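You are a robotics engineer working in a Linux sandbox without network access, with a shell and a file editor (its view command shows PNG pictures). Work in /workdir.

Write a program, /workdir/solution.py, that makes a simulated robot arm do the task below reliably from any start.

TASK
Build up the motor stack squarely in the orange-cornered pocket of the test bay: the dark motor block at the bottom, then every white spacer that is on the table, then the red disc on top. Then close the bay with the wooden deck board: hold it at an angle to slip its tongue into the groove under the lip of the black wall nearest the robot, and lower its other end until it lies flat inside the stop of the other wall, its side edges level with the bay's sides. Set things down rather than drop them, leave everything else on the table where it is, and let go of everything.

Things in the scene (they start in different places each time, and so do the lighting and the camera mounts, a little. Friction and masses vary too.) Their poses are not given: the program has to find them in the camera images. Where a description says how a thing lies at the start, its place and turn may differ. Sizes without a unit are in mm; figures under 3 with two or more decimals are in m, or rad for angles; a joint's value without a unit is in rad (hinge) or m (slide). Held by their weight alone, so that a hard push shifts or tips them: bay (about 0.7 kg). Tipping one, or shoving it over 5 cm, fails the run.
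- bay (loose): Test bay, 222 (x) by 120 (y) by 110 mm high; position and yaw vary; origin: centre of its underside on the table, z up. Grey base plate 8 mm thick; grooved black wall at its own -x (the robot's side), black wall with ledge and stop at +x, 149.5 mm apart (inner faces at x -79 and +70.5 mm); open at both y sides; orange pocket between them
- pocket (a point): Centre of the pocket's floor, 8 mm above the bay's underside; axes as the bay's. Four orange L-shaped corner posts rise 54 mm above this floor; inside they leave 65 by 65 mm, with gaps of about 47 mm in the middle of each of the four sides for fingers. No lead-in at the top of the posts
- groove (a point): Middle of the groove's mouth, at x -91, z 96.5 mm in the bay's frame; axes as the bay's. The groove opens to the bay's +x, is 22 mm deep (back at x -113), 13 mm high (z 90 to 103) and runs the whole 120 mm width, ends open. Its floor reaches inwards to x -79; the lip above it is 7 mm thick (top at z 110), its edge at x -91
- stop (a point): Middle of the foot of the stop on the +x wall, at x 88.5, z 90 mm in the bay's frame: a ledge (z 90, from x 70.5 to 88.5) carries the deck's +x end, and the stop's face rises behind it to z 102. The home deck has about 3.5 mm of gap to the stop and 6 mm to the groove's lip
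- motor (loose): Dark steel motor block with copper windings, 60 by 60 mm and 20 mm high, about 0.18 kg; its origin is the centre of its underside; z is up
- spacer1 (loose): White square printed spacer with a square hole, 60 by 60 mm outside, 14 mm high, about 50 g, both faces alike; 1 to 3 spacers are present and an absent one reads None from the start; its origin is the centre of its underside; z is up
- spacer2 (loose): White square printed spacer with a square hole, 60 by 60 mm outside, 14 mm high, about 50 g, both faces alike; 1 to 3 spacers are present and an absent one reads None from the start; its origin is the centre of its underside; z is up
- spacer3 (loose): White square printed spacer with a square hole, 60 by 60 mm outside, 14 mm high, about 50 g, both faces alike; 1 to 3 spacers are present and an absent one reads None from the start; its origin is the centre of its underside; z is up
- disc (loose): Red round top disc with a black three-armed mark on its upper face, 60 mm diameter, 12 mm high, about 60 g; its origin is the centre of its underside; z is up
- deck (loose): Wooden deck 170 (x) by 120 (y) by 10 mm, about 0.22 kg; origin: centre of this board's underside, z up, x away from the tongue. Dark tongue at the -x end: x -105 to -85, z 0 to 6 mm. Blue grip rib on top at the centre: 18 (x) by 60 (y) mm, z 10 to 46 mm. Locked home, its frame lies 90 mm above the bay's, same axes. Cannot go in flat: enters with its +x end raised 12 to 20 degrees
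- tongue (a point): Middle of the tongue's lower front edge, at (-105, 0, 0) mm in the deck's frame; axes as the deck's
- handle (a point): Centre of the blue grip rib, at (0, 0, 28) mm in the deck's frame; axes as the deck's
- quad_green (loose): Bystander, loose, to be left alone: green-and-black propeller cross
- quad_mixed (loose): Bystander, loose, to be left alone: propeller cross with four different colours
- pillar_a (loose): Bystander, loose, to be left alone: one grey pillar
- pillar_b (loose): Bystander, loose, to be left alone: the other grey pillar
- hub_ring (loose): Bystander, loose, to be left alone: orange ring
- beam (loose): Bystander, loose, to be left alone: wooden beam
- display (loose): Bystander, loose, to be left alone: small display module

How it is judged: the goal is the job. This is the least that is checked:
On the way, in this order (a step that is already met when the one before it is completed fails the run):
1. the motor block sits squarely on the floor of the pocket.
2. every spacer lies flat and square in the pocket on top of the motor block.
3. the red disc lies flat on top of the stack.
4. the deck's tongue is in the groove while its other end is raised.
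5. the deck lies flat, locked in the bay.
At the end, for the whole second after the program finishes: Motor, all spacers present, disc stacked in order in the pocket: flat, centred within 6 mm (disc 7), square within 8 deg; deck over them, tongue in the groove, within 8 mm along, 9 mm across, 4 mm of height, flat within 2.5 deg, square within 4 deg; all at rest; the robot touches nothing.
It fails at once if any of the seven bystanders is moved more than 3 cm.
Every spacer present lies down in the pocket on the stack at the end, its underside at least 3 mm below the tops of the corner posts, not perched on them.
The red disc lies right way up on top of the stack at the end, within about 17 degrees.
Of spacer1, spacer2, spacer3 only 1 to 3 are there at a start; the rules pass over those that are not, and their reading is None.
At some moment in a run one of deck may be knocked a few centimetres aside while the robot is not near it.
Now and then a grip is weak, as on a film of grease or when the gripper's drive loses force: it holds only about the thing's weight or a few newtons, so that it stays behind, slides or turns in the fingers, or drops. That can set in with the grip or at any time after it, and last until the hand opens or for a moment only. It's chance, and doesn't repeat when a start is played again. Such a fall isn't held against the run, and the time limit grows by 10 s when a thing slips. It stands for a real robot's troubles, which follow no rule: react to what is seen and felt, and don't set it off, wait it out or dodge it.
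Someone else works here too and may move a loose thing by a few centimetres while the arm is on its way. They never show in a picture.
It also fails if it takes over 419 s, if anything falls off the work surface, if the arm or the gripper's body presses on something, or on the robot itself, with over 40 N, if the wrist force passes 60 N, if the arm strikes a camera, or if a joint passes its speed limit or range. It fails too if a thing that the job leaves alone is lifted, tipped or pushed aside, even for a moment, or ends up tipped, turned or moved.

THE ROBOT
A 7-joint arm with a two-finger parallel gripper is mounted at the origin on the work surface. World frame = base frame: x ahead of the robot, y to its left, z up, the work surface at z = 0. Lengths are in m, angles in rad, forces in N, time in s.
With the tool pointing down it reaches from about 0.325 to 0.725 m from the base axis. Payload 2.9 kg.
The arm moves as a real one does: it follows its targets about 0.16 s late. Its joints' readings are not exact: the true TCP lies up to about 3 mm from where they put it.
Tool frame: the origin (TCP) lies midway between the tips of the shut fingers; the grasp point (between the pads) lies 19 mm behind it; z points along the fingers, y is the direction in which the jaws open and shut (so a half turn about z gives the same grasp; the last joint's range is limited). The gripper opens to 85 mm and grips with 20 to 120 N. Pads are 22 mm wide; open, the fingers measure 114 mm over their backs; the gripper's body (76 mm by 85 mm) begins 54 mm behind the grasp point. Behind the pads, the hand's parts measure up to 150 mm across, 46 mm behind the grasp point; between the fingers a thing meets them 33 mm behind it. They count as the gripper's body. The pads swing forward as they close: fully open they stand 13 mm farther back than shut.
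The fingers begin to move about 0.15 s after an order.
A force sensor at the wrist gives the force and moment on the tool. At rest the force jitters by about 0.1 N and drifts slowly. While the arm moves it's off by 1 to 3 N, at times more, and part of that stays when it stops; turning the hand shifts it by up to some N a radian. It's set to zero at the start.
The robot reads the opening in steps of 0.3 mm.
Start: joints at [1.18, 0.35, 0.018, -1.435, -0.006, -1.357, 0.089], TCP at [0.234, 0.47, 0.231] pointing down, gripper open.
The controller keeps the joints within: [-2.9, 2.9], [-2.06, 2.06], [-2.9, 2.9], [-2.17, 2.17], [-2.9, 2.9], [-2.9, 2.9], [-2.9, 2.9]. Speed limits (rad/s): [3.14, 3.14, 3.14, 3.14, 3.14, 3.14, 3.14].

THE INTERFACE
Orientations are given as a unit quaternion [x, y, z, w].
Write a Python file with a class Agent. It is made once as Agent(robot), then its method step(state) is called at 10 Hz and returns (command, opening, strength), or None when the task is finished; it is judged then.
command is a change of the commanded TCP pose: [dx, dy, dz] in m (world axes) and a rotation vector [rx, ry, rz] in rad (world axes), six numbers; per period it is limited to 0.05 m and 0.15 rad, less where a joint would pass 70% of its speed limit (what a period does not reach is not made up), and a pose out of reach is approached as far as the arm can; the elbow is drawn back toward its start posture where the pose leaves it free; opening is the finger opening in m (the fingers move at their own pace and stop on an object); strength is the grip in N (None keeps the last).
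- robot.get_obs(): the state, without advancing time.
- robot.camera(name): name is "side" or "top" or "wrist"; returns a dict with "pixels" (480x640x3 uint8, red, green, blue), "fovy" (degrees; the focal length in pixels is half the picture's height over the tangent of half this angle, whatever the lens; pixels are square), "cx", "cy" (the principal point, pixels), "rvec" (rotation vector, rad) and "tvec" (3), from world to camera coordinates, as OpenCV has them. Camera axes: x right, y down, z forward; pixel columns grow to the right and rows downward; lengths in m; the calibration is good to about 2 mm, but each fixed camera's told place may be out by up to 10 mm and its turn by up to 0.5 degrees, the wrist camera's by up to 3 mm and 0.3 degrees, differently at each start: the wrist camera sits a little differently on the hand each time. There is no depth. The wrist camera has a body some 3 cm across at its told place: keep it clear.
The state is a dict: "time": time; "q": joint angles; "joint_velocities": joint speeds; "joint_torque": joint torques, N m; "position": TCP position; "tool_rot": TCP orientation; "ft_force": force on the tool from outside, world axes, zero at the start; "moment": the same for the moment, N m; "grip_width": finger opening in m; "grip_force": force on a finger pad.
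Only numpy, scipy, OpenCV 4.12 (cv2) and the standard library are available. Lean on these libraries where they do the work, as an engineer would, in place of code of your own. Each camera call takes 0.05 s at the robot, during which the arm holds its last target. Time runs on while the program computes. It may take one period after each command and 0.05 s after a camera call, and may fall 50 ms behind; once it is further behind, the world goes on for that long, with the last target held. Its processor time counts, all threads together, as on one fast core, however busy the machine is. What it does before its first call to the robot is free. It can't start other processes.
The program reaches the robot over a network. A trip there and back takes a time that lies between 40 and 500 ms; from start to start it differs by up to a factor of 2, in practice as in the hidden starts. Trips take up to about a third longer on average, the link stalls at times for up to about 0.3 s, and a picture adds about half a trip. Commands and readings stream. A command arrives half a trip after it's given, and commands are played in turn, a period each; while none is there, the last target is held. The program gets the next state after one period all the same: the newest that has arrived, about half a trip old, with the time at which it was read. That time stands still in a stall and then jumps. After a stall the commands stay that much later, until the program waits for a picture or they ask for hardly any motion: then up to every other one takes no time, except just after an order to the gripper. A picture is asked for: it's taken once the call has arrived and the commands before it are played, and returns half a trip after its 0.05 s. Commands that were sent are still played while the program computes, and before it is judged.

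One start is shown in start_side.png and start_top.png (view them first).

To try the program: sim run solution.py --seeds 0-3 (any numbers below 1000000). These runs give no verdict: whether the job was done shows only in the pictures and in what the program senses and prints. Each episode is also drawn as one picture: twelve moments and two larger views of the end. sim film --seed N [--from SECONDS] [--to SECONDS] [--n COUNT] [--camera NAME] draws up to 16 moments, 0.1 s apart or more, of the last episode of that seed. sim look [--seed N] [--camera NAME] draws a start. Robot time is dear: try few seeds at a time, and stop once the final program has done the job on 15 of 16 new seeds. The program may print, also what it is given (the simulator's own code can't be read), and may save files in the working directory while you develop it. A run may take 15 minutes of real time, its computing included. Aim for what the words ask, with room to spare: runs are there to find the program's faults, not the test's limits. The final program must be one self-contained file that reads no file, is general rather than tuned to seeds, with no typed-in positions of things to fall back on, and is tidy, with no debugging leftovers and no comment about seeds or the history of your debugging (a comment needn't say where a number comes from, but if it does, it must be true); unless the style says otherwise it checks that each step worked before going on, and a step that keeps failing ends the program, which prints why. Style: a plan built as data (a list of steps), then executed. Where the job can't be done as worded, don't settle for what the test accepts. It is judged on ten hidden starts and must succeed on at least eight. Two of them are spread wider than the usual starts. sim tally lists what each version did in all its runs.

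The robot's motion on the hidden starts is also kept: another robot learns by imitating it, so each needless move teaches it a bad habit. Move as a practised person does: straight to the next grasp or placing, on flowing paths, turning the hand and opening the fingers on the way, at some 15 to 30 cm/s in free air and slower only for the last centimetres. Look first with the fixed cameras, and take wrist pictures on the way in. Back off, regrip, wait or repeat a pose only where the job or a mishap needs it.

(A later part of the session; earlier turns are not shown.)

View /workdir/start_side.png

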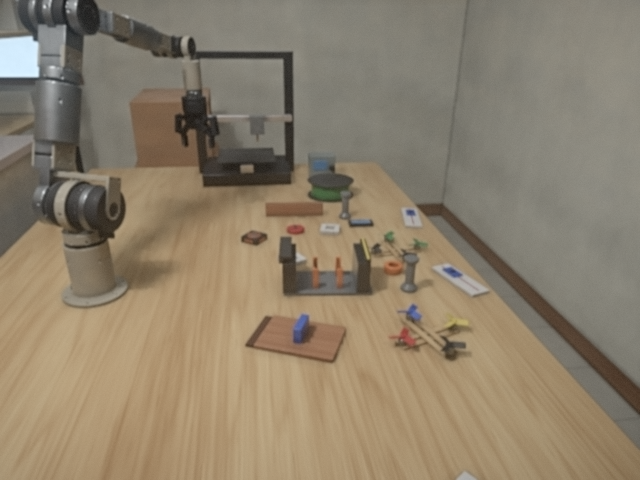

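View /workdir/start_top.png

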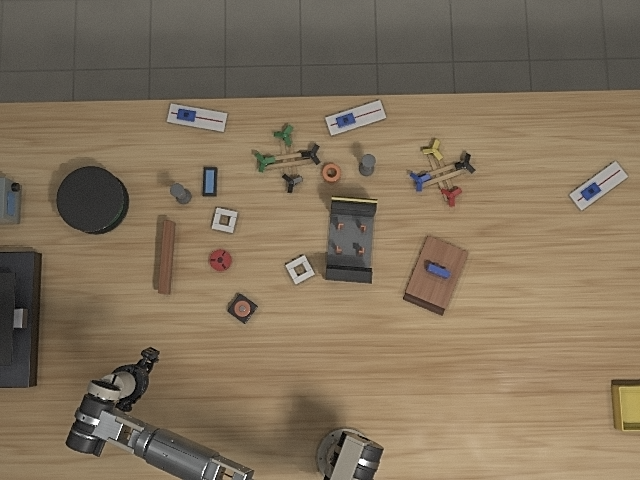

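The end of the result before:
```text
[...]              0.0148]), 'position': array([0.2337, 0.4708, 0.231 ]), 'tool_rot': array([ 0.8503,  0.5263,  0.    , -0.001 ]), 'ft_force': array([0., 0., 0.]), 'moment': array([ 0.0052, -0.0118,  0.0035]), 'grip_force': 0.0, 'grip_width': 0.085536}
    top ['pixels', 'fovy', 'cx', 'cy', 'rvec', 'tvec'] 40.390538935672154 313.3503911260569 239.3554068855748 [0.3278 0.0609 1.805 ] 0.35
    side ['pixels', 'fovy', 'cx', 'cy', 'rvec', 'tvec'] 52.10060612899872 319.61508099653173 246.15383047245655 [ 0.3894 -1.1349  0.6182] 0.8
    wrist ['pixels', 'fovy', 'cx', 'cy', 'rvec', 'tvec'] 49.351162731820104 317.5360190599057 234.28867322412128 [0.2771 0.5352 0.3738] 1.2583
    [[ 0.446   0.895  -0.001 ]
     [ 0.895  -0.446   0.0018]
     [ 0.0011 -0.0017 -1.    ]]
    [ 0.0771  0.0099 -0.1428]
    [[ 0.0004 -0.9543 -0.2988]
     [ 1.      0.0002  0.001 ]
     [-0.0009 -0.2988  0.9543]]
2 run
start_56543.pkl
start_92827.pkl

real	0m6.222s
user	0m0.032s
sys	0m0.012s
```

```bash
cd /workdir; mkdir -p tops wr; for s in $(seq 0 47); do f=$(sim look --seed $s --camera top | cut -d' ' -f2); mv $f tops/$s.png; done;  for s in $(seq 0 23); do f=$(sim look --seed $s --camera wrist | cut -d' ' -f2); mv $f wr/$s.png; done; python3 -c "
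import cv2,numpy as np
I=[cv2.imread(f'tops/{i}.png')[110:400,90:570] for i in range(8,32)]
cv2.imwrite('m1.png',np.vstack([np.hstack(I[k:k+4]) for k in range(0,24,4)]))
cv2.imwrite('m2.png',cv2.resize(cv2.imread('tops/0.png')[150:360,130:520],None,fx=4,fy=4,interpolation=cv2.INTER_CUBIC))"
```

View /workdir/m1.png

View /workdir/m2.png

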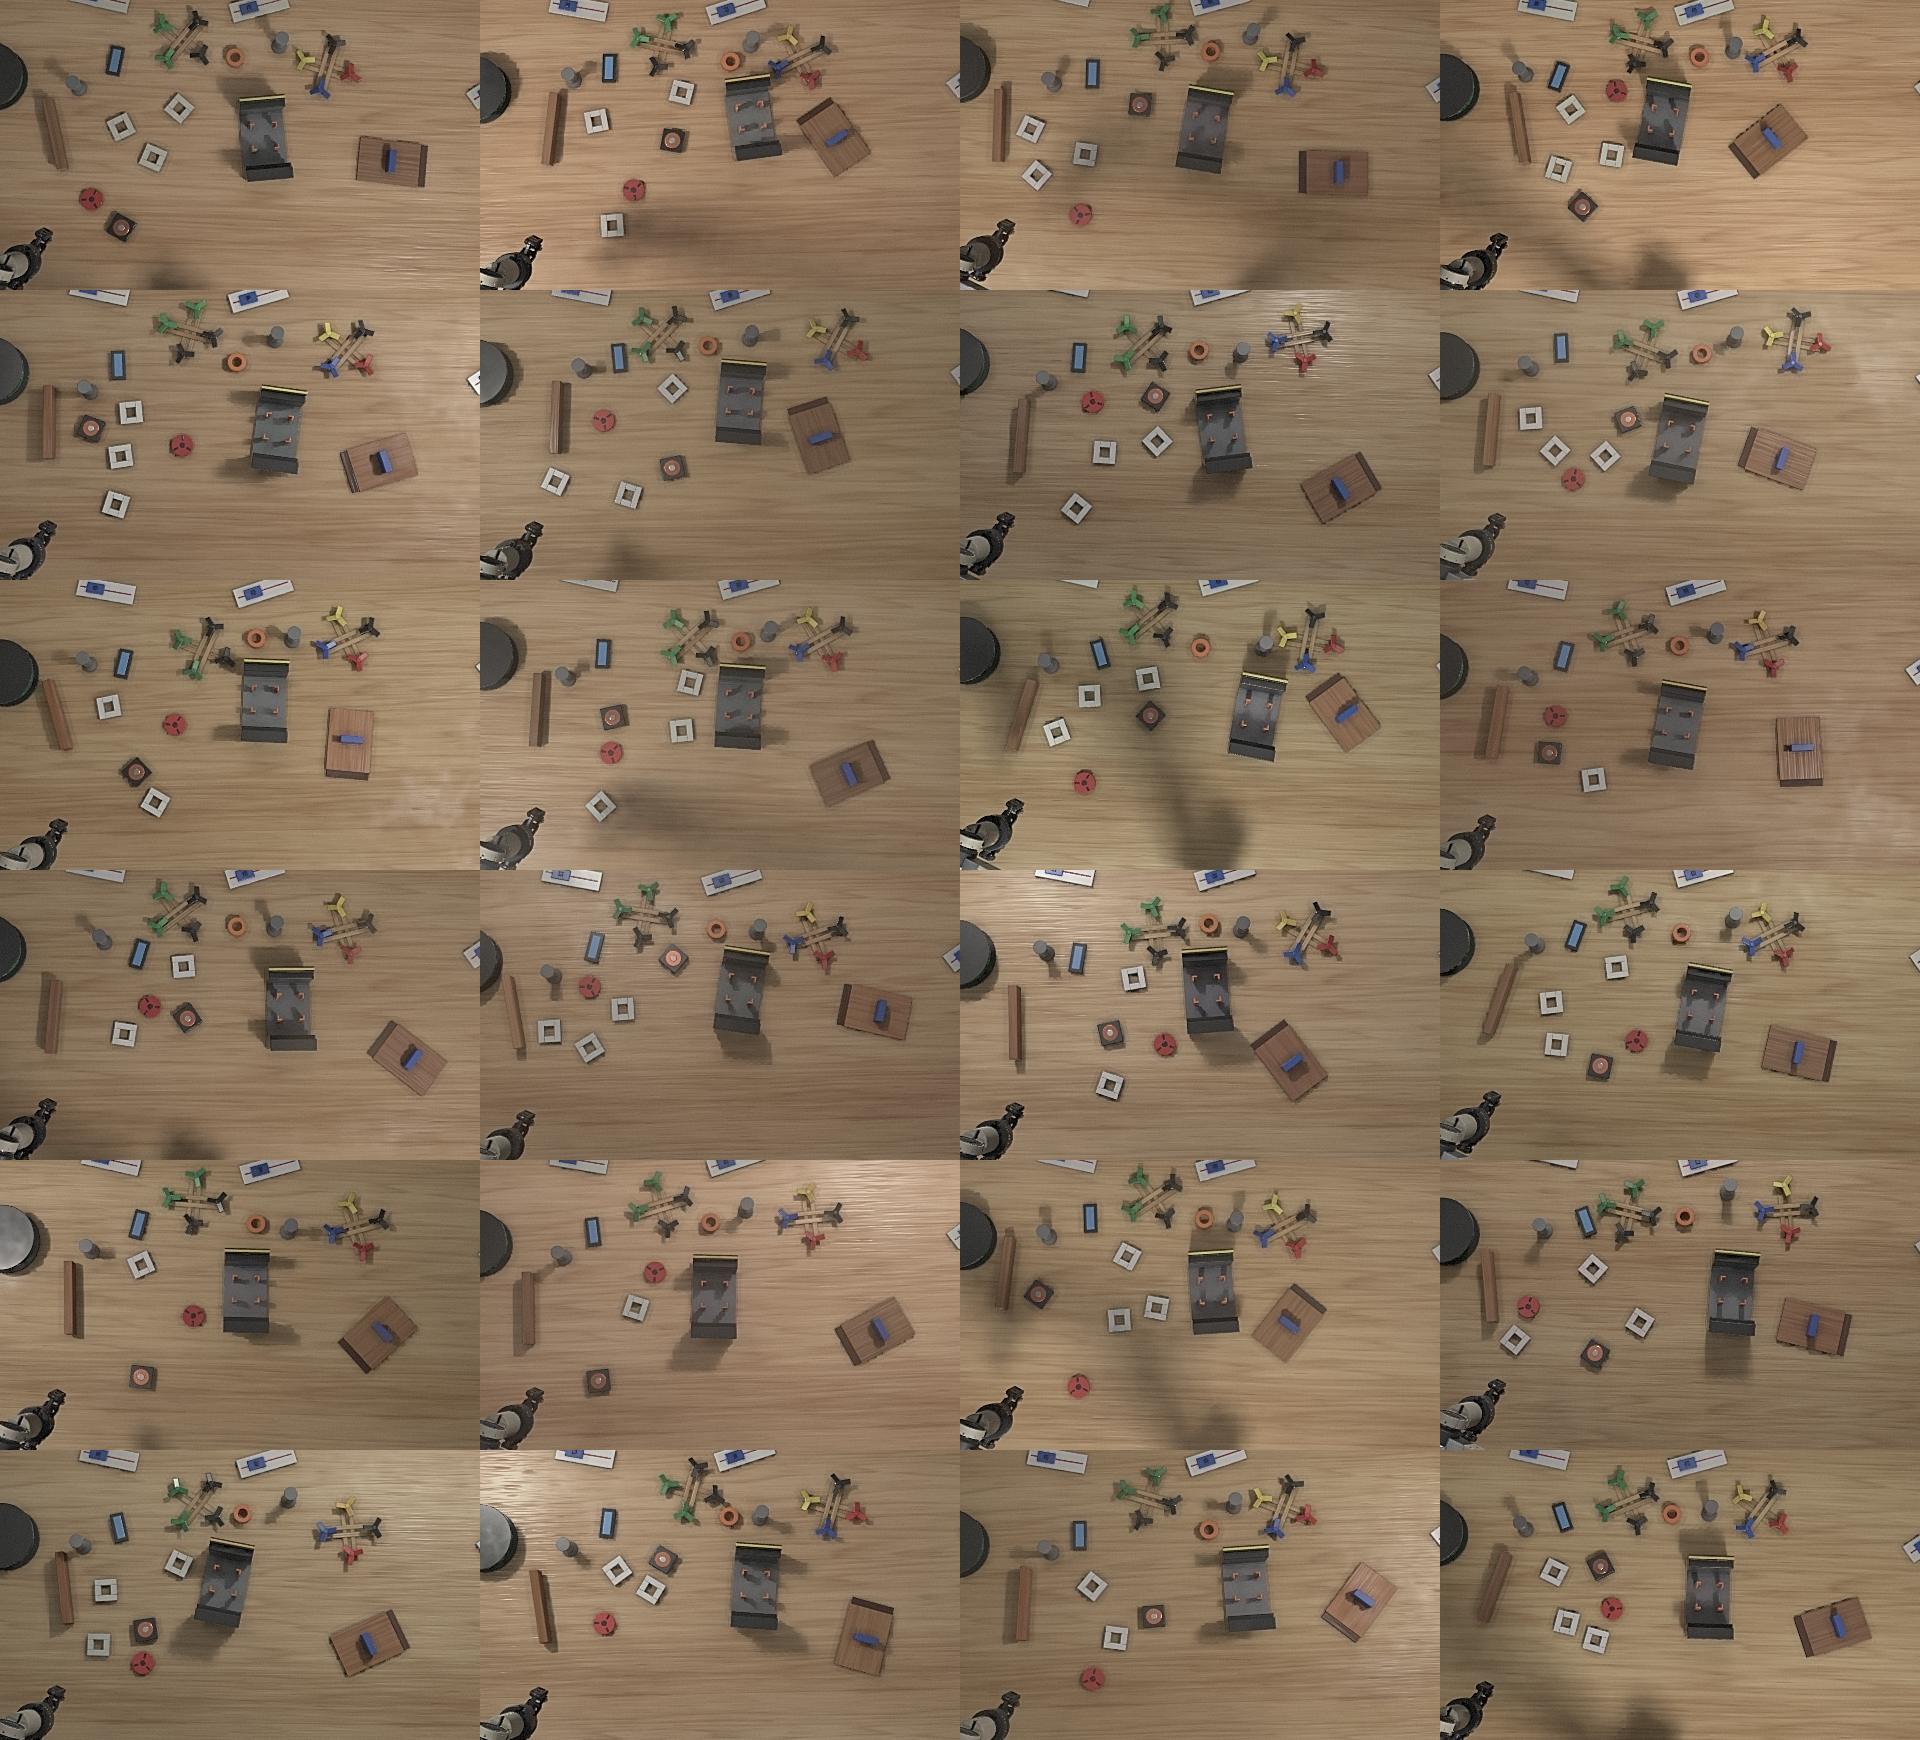

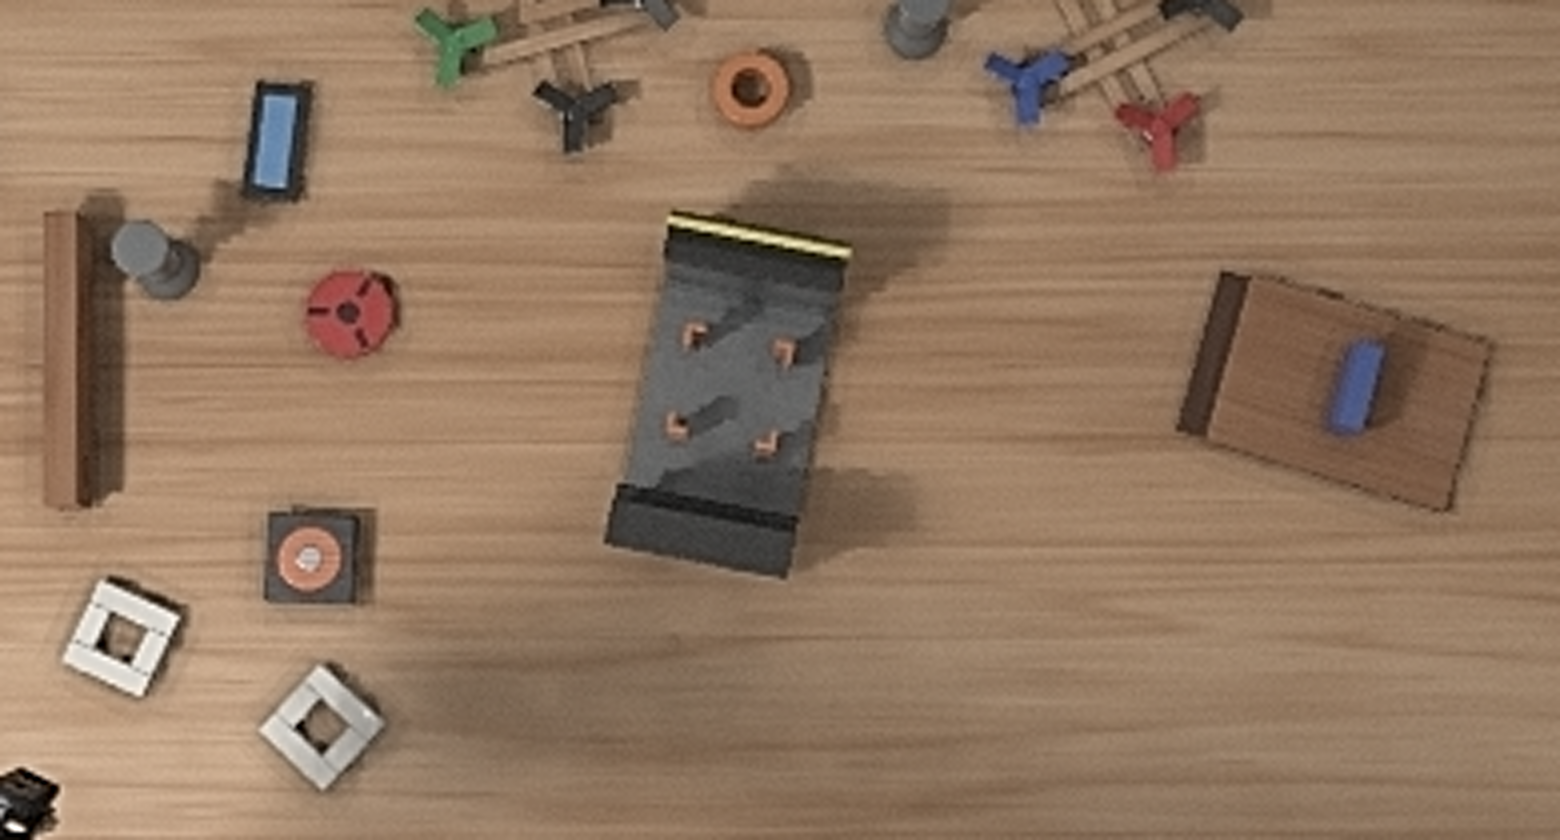

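```bash
cd /workdir; cat > probe1.py <<'E'
import numpy as np, pickle
from scipy.spatial.transform import Rotation as R
def down(y): return R.from_euler('z',y)*R.from_euler('x',np.pi)
def back(c,u,v,z):
    Rc=R.from_rotvec(np.ravel(c['rvec'])).as_matrix(); C=-Rc.T@np.ravel(c['tvec']); f=240/np.tan(np.radians(c['fovy']/2))
    d=Rc.T@[(u-c['cx'])/f,(v-c['cy'])/f,1]; return C+d*(z-C[2])/d[2]
class Agent:
    def __init__(s,robot): s.r=robot; s.g=None; s.log=[]; s.pics={}; s.o=.085
    def step(s,st):
        s.st=st
        if s.g is None:
            s.p=st['position'].copy(); s.R=R.from_quat(st['tool_rot']); m=s.R.as_matrix(); s.y=np.arctan2(m[1,0],m[0,0]); s.g=s.run()
        c=next(s.g,None); s.log.append((st,s.p.copy(),s.y,s.o))
        if c is None or len(s.log)%100==0: pickle.dump((s.log,s.pics),open('d/p1.pkl','wb'))
        return c
    def go(s,p,y,v=.2):
        p=np.array(p,float);p0,y0=s.p.copy(),s.y; n=int(max(np.linalg.norm(p-p0)/v,abs(y-y0)/.9)*10)+3
        for i in range(1,n+1):
            t=i/n;t=t*t*(3-2*t); q=p0+(p-p0)*t; s.y=y0+(y-y0)*t; r=down(s.y)
            c=np.r_[q-s.p,(r*s.R.inv()).as_rotvec()]; s.p,s.R=q,r
            yield c,s.o,40
    def wait(s,n):
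        for i in range(n): yield np.zeros(6),s.o,40
    def pic(s,n,w=4):
        yield from s.wait(w)
        c=s.r.camera('wrist'); c['st']=s.r.get_obs(); s.pics[n]=c
    def run(s):
        t=s.r.camera('top'); s.pics['top']=t
        P=lambda u,v,z: back(t,130+u/4-.4,150+v/4-.4,z)[:2]
        m,sp,d,b,k=P(310,558,.02),P(322,728,.014),P(348,314,.012),P(730,390,.062),P(1360,386,.046)
        print(m,sp,d,b,k)
        yield from s.go([*sp,.09],.75); yield from s.pic('sp0',0); yield from s.pic('sp')
        yield from s.go([*m,.09],0); yield from s.pic('m')
        yield from s.go([*d,.13],0); yield from s.pic('d')
        yield from s.go([*b,.2],-.2); yield from s.pic('b0')
        yield from s.go([*b,.13],-.2); yield from s.pic('b1')
        yield from s.go([*b,.085],-.2); yield from s.pic('b2')
        yield from s.go([*b,.16],-.2)
        yield from s.go([*(b+[-.05,.06]),.16],-.2); yield from s.pic('b3')
        yield from s.go([*(b+[0,-.06]),.16],.5); yield from s.pic('b4')
        yield from s.go([*b,.16],1.37); yield from s.pic('b5')
        yield from s.go([*(b+[0,-.06]),.22],1.37); yield from s.pic('b6')
        yield from s.go([*k,.18],-.25); yield from s.pic('k0')
        yield from s.go([*k,.10],-.25); yield from s.pic('k1')
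        s.o=.06
        yield from s.go([.36,-.15,.03],-.25); yield from s.pic('f60')
        yield from s.go([.36,-.15,.004],-.25); yield from s.wait(5)
        f0=s.st['ft_force'][2]
        while s.st['ft_force'][2]-f0<4 and s.p[2]>-.02:
            s.p[2]-=.0002; yield np.r_[0,0,-.0002,0,0,0],s.o,40
        yield from s.pic('touch',6)
        yield from s.go([.36,-.15,.03],-.25)
        s.o=.018; yield from s.pic('f18',12)
E
sim run probe1.py --seeds 0; python3 -c "
import pickle,cv2,numpy as np
np.set_printoptions(precision=4,suppress=True,linewidth=200)
L,P=pickle.load(open('d/p1.pkl','rb'))
I=[P[k]['pixels'][...,::-1] for k in P if k!='top'];print(list(P))
cv2.imwrite('m1.png',np.vstack([np.hstack(I[k:k+3]) for k in range(0,9,3)]))
cv2.imwrite('m2.png',np.vstack([np.hstack(I[k:k+3]) for k in range(9,15,3)]))
for st,p,y,o in L[:32]+L[-50:]: print(round(st['time'],2),p,st['position'],st['ft_force'].round(1),round(st['grip_width'],4),st['grip_force'])
for k in P:
  if k!='top':print(k,P[k]['st']['q'],P[k]['st']['position'])
"
```

View /workdir/m1.png

View /workdir/m2.png

```text
seed 0: ran (37.05 s)
  peaks (forces smoothed over 0.04 s; joint_speed as a share of its limit): {'wrist_N': 14.21, 'joint_speed': 0.39}
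  printed:
    [0.44450648 0.3346054 ] [0.33054129 0.32629718] [0.61211942 0.31155619] [0.55106028 0.04954414] [ 0.55133632 -0.37367107]
seed 0 drawn, picture: /workdir/pics/film_3_0.png
1 run
['top', 'sp0', 'sp', 'm', 'd', 'b0', 'b1', 'b2', 'b3', 'b4', 'b5', 'b6', 'k0', 'k1', 'f60', 'touch', 'f18']
0.0 [0.2351 0.4687 0.229 ] [0.2337 0.4708 0.231 ] [0. 0. 0.] 0.0855 0.0
0.33 [0.2391 0.4628 0.2232] [0.2338 0.4709 0.2311] [-0.   0.  -0.1] 0.0855 0.0
0.43 [0.2451 0.4538 0.2144] [0.2338 0.4709 0.2311] [-0.1 -0.  -0. ] 0.0855 0.0
0.56 [0.2529 0.4422 0.2031] [0.2338 0.4709 0.2311] [-0.2 -0.  -0. ] 0.0855 0.0
0.64 [0.2619 0.4287 0.1899] [0.234  0.4707 0.2313] [-0.3 -0.  -0.1] 0.0852 0.0
0.72 [0.2718 0.414  0.1755] [0.2351 0.4703 0.2305] [-0.3  0.5  0.5] 0.0849 0.0
0.85 [0.2821 0.3986 0.1605] [0.2393 0.462  0.2216] [-0.2 -0.2  0.4] 0.0849 0.0
0.93 [0.2924 0.3832 0.1455] [0.2456 0.4537 0.2145] [-0.1 -0.2 -0.6] 0.0849 0.0
1.07 [0.3023 0.3684 0.1311] [0.2573 0.437  0.1983] [-0.3  1.1  0.1] 0.0849 0.0
1.17 [0.3113 0.355  0.118 ] [0.2668 0.4234 0.185 ] [ 0.1  0.1 -0.4] 0.0849 0.0
1.24 [0.3191 0.3434 0.1067] [0.2742 0.4124 0.1744] [-0.7  0.6 -0.3] 0.0849 0.0
1.33 [0.3252 0.3343 0.0978] [0.2837 0.3988 0.1621] [-0.9  0.3 -0.5] 0.0849 0.0
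1.45 [0.3291 0.3284 0.0921] [0.2958 0.3817 0.1472] [ 0.1 -0.7 -0.1] 0.0849 0.0
1.53 [0.3305 0.3263 0.09  ] [0.3038 0.3698 0.1359] [-0.6  0.4 -0.5] 0.0849 0.0
1.63 [0.3305 0.3263 0.09  ] [0.3128 0.3565 0.1232] [ 0.3 -0.   0.4] 0.0849 0.0
2.14 [0.3305 0.3263 0.09  ] [0.3308 0.3259 0.0913] [-0.   0.3 -0.4] 0.0849 0.0
2.24 [0.3305 0.3263 0.09  ] [0.3308 0.3258 0.0907] [-0.1  0.2 -0.3] 0.0849 0.0
2.36 [0.3305 0.3263 0.09  ] [0.3307 0.3256 0.0905] [-0.1  0.4 -0.5] 0.0849 0.0
2.42 [0.3332 0.3265 0.09  ] [0.3307 0.3255 0.0904] [-0.1  0.3 -0.5] 0.0849 0.0
2.91 [0.3405 0.327  0.09  ] [0.3304 0.3252 0.0893] [ 0.2 -0.1 -0.2] 0.0849 0.0
3.02 [0.3513 0.3278 0.09  ] [0.3305 0.3253 0.0893] [ 0.  -0.1 -0.1] 0.0849 0.0
3.15 [0.3648 0.3288 0.09  ] [0.3307 0.3252 0.0893] [ 0.2  0.  -0.5] 0.0849 0.0
3.2 [0.3798 0.3299 0.09  ] [0.3309 0.325  0.0893] [ 0.  -0.1 -0.2] 0.0849 0.0
3.36 [0.3953 0.331  0.09  ] [0.3343 0.3262 0.09  ] [-0.5 -0.5 -0.3] 0.0849 0.0
3.42 [0.4103 0.3321 0.09  ] [0.3378 0.3282 0.0903] [-0.8 -0.1  0.2] 0.0849 0.0
3.56 [0.4237 0.3331 0.09  ] [0.3524 0.3298 0.0904] [ 0.3 -1.1 -0.5] 0.0849 0.0
3.63 [0.4346 0.3339 0.09  ] [0.3622 0.3307 0.0904] [-0.6 -0.2 -1.2] 0.0849 0.0
3.74 [0.4419 0.3344 0.09  ] [0.3778 0.3319 0.0904] [-0.2 -0.3 -0.3] 0.0849 0.0
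3.85 [0.4445 0.3346 0.09  ] [0.3939 0.3331 0.0903] [ 0.9 -0.1  0.1] 0.0849 0.0
3.95 [0.4445 0.3346 0.09  ] [0.4074 0.3337 0.0902] [ 0.2  0.3 -0.4] 0.0849 0.0
4.05 [0.4445 0.3346 0.09  ] [0.4199 0.3344 0.0902] [ 0.5 -0.   0. ] 0.0849 0.0
4.14 [0.4445 0.3346 0.09  ] [0.43   0.3344 0.0901] [ 0.5 -0.9 -0.4] 0.0849 0.0
29.97 [ 0.36   -0.15   -0.0022] [ 0.3603 -0.1509 -0.001 ] [ 0.4 -0.   0.1] 0.06 0.0
30.06 [ 0.36   -0.15   -0.0024] [ 0.3603 -0.1509 -0.0011] [ 0.4 -0.2  0.1] 0.06 0.0
30.15 [ 0.36   -0.15   -0.0026] [ 0.3604 -0.1509 -0.0013] [ 0.3 -0.3  0.1] 0.06 0.0
30.15 [ 0.36   -0.15   -0.0028] [ 0.3604 -0.1509 -0.0013] [ 0.3 -0.3  0.1] 0.06 0.0
30.38 [ 0.36  -0.15  -0.003] [ 0.3603 -0.1509 -0.0018] [ 0.7 -0.2 -0.1] 0.06 0.0
30.48 [ 0.36   -0.15   -0.0032] [ 0.36   -0.1508 -0.002 ] [ 0.4 -0.2  0. ] 0.06 0.0
30.52 [ 0.36   -0.15   -0.0034] [ 0.3599 -0.1508 -0.0021] [ 0.6 -0.3  0.1] 0.06 0.0
30.66 [ 0.36   -0.15   -0.0036] [ 0.3602 -0.1509 -0.0023] [ 0.6 -0.4  0.2] 0.06 0.0
30.73 [ 0.36   -0.15   -0.0038] [ 0.3602 -0.1507 -0.0025] [ 0.4 -0.2  0.2] 0.06 0.0
30.87 [ 0.36  -0.15  -0.004] [ 0.3601 -0.1509 -0.0027] [ 0.4 -0.2  0.4] 0.06 0.0
30.95 [ 0.36   -0.15   -0.0042] [ 0.3602 -0.151  -0.0028] [ 0.3 -0.3  0.5] 0.06 0.0
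31.03 [ 0.36   -0.15   -0.0044] [ 0.3602 -0.151  -0.003 ] [ 0.3 -0.3  0.3] 0.06 0.0
31.14 [ 0.36   -0.15   -0.0046] [ 0.3603 -0.1511 -0.0032] [ 0.5 -0.2  0.3] 0.06 0.0
31.27 [ 0.36   -0.15   -0.0048] [ 0.3604 -0.1508 -0.0035] [ 0.6 -0.2  0. ] 0.06 0.0
31.37 [ 0.36  -0.15  -0.005] [ 0.3605 -0.1508 -0.0036] [ 0.5 -0.3  0.2] 0.06 0.0
31.46 [ 0.36   -0.15   -0.0052] [ 0.3601 -0.1507 -0.004 ] [ 0.3 -0.2  0.2] 0.06 0.0
31.57 [ 0.36   -0.15   -0.0054] [ 0.3601 -0.1507 -0.0042] [ 0.5 -0.4  0.3] 0.06 0.0
31.67 [ 0.36   -0.15   -0.0056] [ 0.3601 -0.1508 -0.0044] [ 0.4 -0.3  0.2] 0.06 0.0
31.76 [ 0.36   -0.15   -0.0058] [ 0.3602 -0.1508 -0.0045] [ 0.4 -0.2  0.3] 0.06 0.0
31.82 [ 0.36  -0.15  -0.006] [ 0.3601 -0.1508 -0.0046] [ 0.5 -0.3  0.3] 0.06 0.0
31.82 [ 0.36   -0.15   -0.0062] [ 0.3601 -0.1508 -0.0046] [ 0.5 -0.3  0.3] 0.06 0.0
32.03 [ 0.36   -0.15   -0.0064] [ 0.3602 -0.1509 -0.005 ] [ 0.5 -0.2  0.3] 0.06 0.0
32.17 [ 0.36   -0.15   -0.0066] [ 0.3603 -0.1509 -0.0053] [ 0.4 -0.3  0.3] 0.06 0.0
32.27 [ 0.36   -0.15   -0.0068] [ 0.3604 -0.1509 -0.0055] [ 0.4 -0.3  0.2] 0.06 0.0
32.38 [ 0.36  -0.15  -0.007] [ 0.3604 -0.151  -0.0057] [ 0.4 -0.2  0.3] 0.06 0.0
32.42 [ 0.36   -0.15   -0.0072] [ 0.3604 -0.151  -0.0058] [ 0.6 -0.3  0.4] 0.06 0.0
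32.57 [ 0.36   -0.15   -0.0074] [ 0.3602 -0.1509 -0.006 ] [ 0.3 -0.1  3.6] 0.06 1.729597348785319
32.66 [ 0.36   -0.15   -0.0074] [ 0.3602 -0.1509 -0.0061] [0.3 0.  6. ] 0.06 2.9614188146292975
32.77 [ 0.36   -0.15   -0.0074] [ 0.3603 -0.1509 -0.0061] [0.1 0.3 9. ] 0.06 4.363034315756522
32.84 [ 0.36   -0.15   -0.0074] [ 0.3604 -0.1509 -0.0061] [-0.3  0.3 10.5] 0.06 5.137091022916138
32.92 [ 0.36   -0.15   -0.0074] [ 0.3604 -0.1509 -0.0061] [-0.6  0.3 12.2] 0.06 5.954599112737924
33.07 [ 0.36   -0.15   -0.0074] [ 0.3605 -0.151  -0.0061] [-0.6  0.5 14. ] 0.06 6.8293497478589416
33.17 [ 0.36   -0.15   -0.0074] [ 0.3605 -0.1509 -0.0061] [-0.6  0.4 14.3] 0.06 6.967812487855554
33.24 [ 0.36   -0.15   -0.0016] [ 0.3605 -0.1509 -0.0062] [-0.6  0.5 14.3] 0.06 7.014248762279749
33.77 [ 0.36   -0.15    0.0113] [ 0.3605 -0.1509 -0.0062] [-0.6  0.1 14.3] 0.06 7.0314676011912525
33.87 [ 0.36   -0.15    0.0242] [ 0.3605 -0.1509 -0.0061] [-0.8  0.1 14.4] 0.06 7.027407686691731
33.94 [ 0.36 -0.15  0.03] [ 0.3605 -0.1509 -0.0061] [-0.6  0.2 14. ] 0.06 6.90033019753173
34.06 [ 0.36 -0.15  0.03] [ 0.3596 -0.1507 -0.0055] [ 0.9 -0.1 -0.2] 0.06 0.0
34.13 [ 0.36 -0.15  0.03] [ 0.3563 -0.1499 -0.0008] [-0.2 -0.6 -0.8] 0.06 0.0
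34.27 [ 0.36 -0.15  0.03] [ 0.3566 -0.1513  0.0147] [ 0.5 -0.9  0.3] 0.06 0.0
34.35 [ 0.36 -0.15  0.03] [ 0.3581 -0.1516  0.0225] [ 0.9 -0.4  0.6] 0.06 0.0
34.39 [ 0.36 -0.15  0.03] [ 0.3586 -0.1514  0.025 ] [ 0.1 -0.6  0.2] 0.06 0.0
34.56 [ 0.36 -0.15  0.03] [ 0.3596 -0.1504  0.029 ] [ 0.  -0.1  0.2] 0.0407 0.0
34.66 [ 0.36 -0.15  0.03] [ 0.3598 -0.1504  0.0296] [ 0.3 -0.1  0.3] 0.0255 0.0
34.76 [ 0.36 -0.15  0.03] [ 0.36   -0.1505  0.0299] [ 0.5 -0.1  0.4] 0.0181 0.0
34.84 [ 0.36 -0.15  0.03] [ 0.3601 -0.1506  0.0301] [ 0.3 -0.1  0.3] 0.0181 0.0
34.94 [ 0.36 -0.15  0.03] [ 0.3601 -0.1506  0.0301] [ 0.4 -0.2  0.1] 0.0181 0.0
35.04 [ 0.36 -0.15  0.03] [ 0.3602 -0.1507  0.0302] [ 0.4 -0.1  0.2] 0.0181 0.0
35.14 [ 0.36 -0.15  0.03] [ 0.3602 -0.1507  0.0302] [ 0.5 -0.2  0.1] 0.0181 0.0
35.27 [ 0.36 -0.15  0.03] [ 0.3602 -0.1507  0.0302] [ 0.4 -0.2  0.2] 0.0181 0.0
sp0 [ 0.9841  0.3809 -0.1369 -1.7976  0.0592 -0.9672  0.0708] [0.3308 0.3264 0.0928]
sp [ 0.9756  0.3839 -0.1292 -1.8029  0.059  -0.9619  0.0736] [0.3303 0.3252 0.0894]
m [ 0.8344  0.5808 -0.1643 -1.4998  0.1025 -1.0721  0.648 ] [0.4447 0.3341 0.0893]
d [ 0.5267  0.8099  0.0168 -0.96   -0.0132 -1.373   0.5399] [0.6124 0.311  0.1305]
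b0 [ 0.216   0.4516 -0.0697 -1.3774  0.0315 -1.3159  0.3447] [0.551  0.0492 0.2001]
b1 [ 0.1997  0.5019 -0.045  -1.4901  0.0224 -1.1514  0.3505] [0.5513 0.0487 0.1306]
b2 [ 0.1888  0.5479 -0.0293 -1.5465  0.0162 -1.0492  0.3552] [0.5513 0.0487 0.0852]
b3 [ 0.3077  0.3791 -0.0077 -1.5883  0.002  -1.1762  0.4972] [0.5012 0.1096 0.1602]
b4 [ 0.0118  0.4471  0.074  -1.4833 -0.0369 -1.2122 -0.4154] [ 0.5513 -0.0096  0.1604]
b5 [ 0.0427  0.4361  0.1787 -1.5001 -0.0846 -1.2132 -1.1376] [0.5511 0.0484 0.1601]
b6 [-0.022   0.3979  0.12   -1.3912 -0.0495 -1.353  -1.2729] [ 0.5513 -0.0106  0.2209]
k0 [-0.4976  0.7497 -0.0677 -0.9491  0.0448 -1.4447 -0.3025] [ 0.5526 -0.3748  0.1793]
k1 [-0.5204  0.7835 -0.0177 -1.0932  0.011  -1.2658 -0.2867] [ 0.5515 -0.3746  0.1002]
f60 [-0.1837  0.3407 -0.1153 -2.0717  0.0544 -0.7332 -0.0839] [ 0.3603 -0.151   0.0302]
touch [-0.1818  0.4209 -0.1196 -2.0931  0.0796 -0.6318 -0.1162] [ 0.3605 -0.1509 -0.0061]
f18 [-0.1687  0.3444 -0.1325 -2.0682  0.064  -0.7339 -0.0921] [ 0.3603 -0.1507  0.0303]
```

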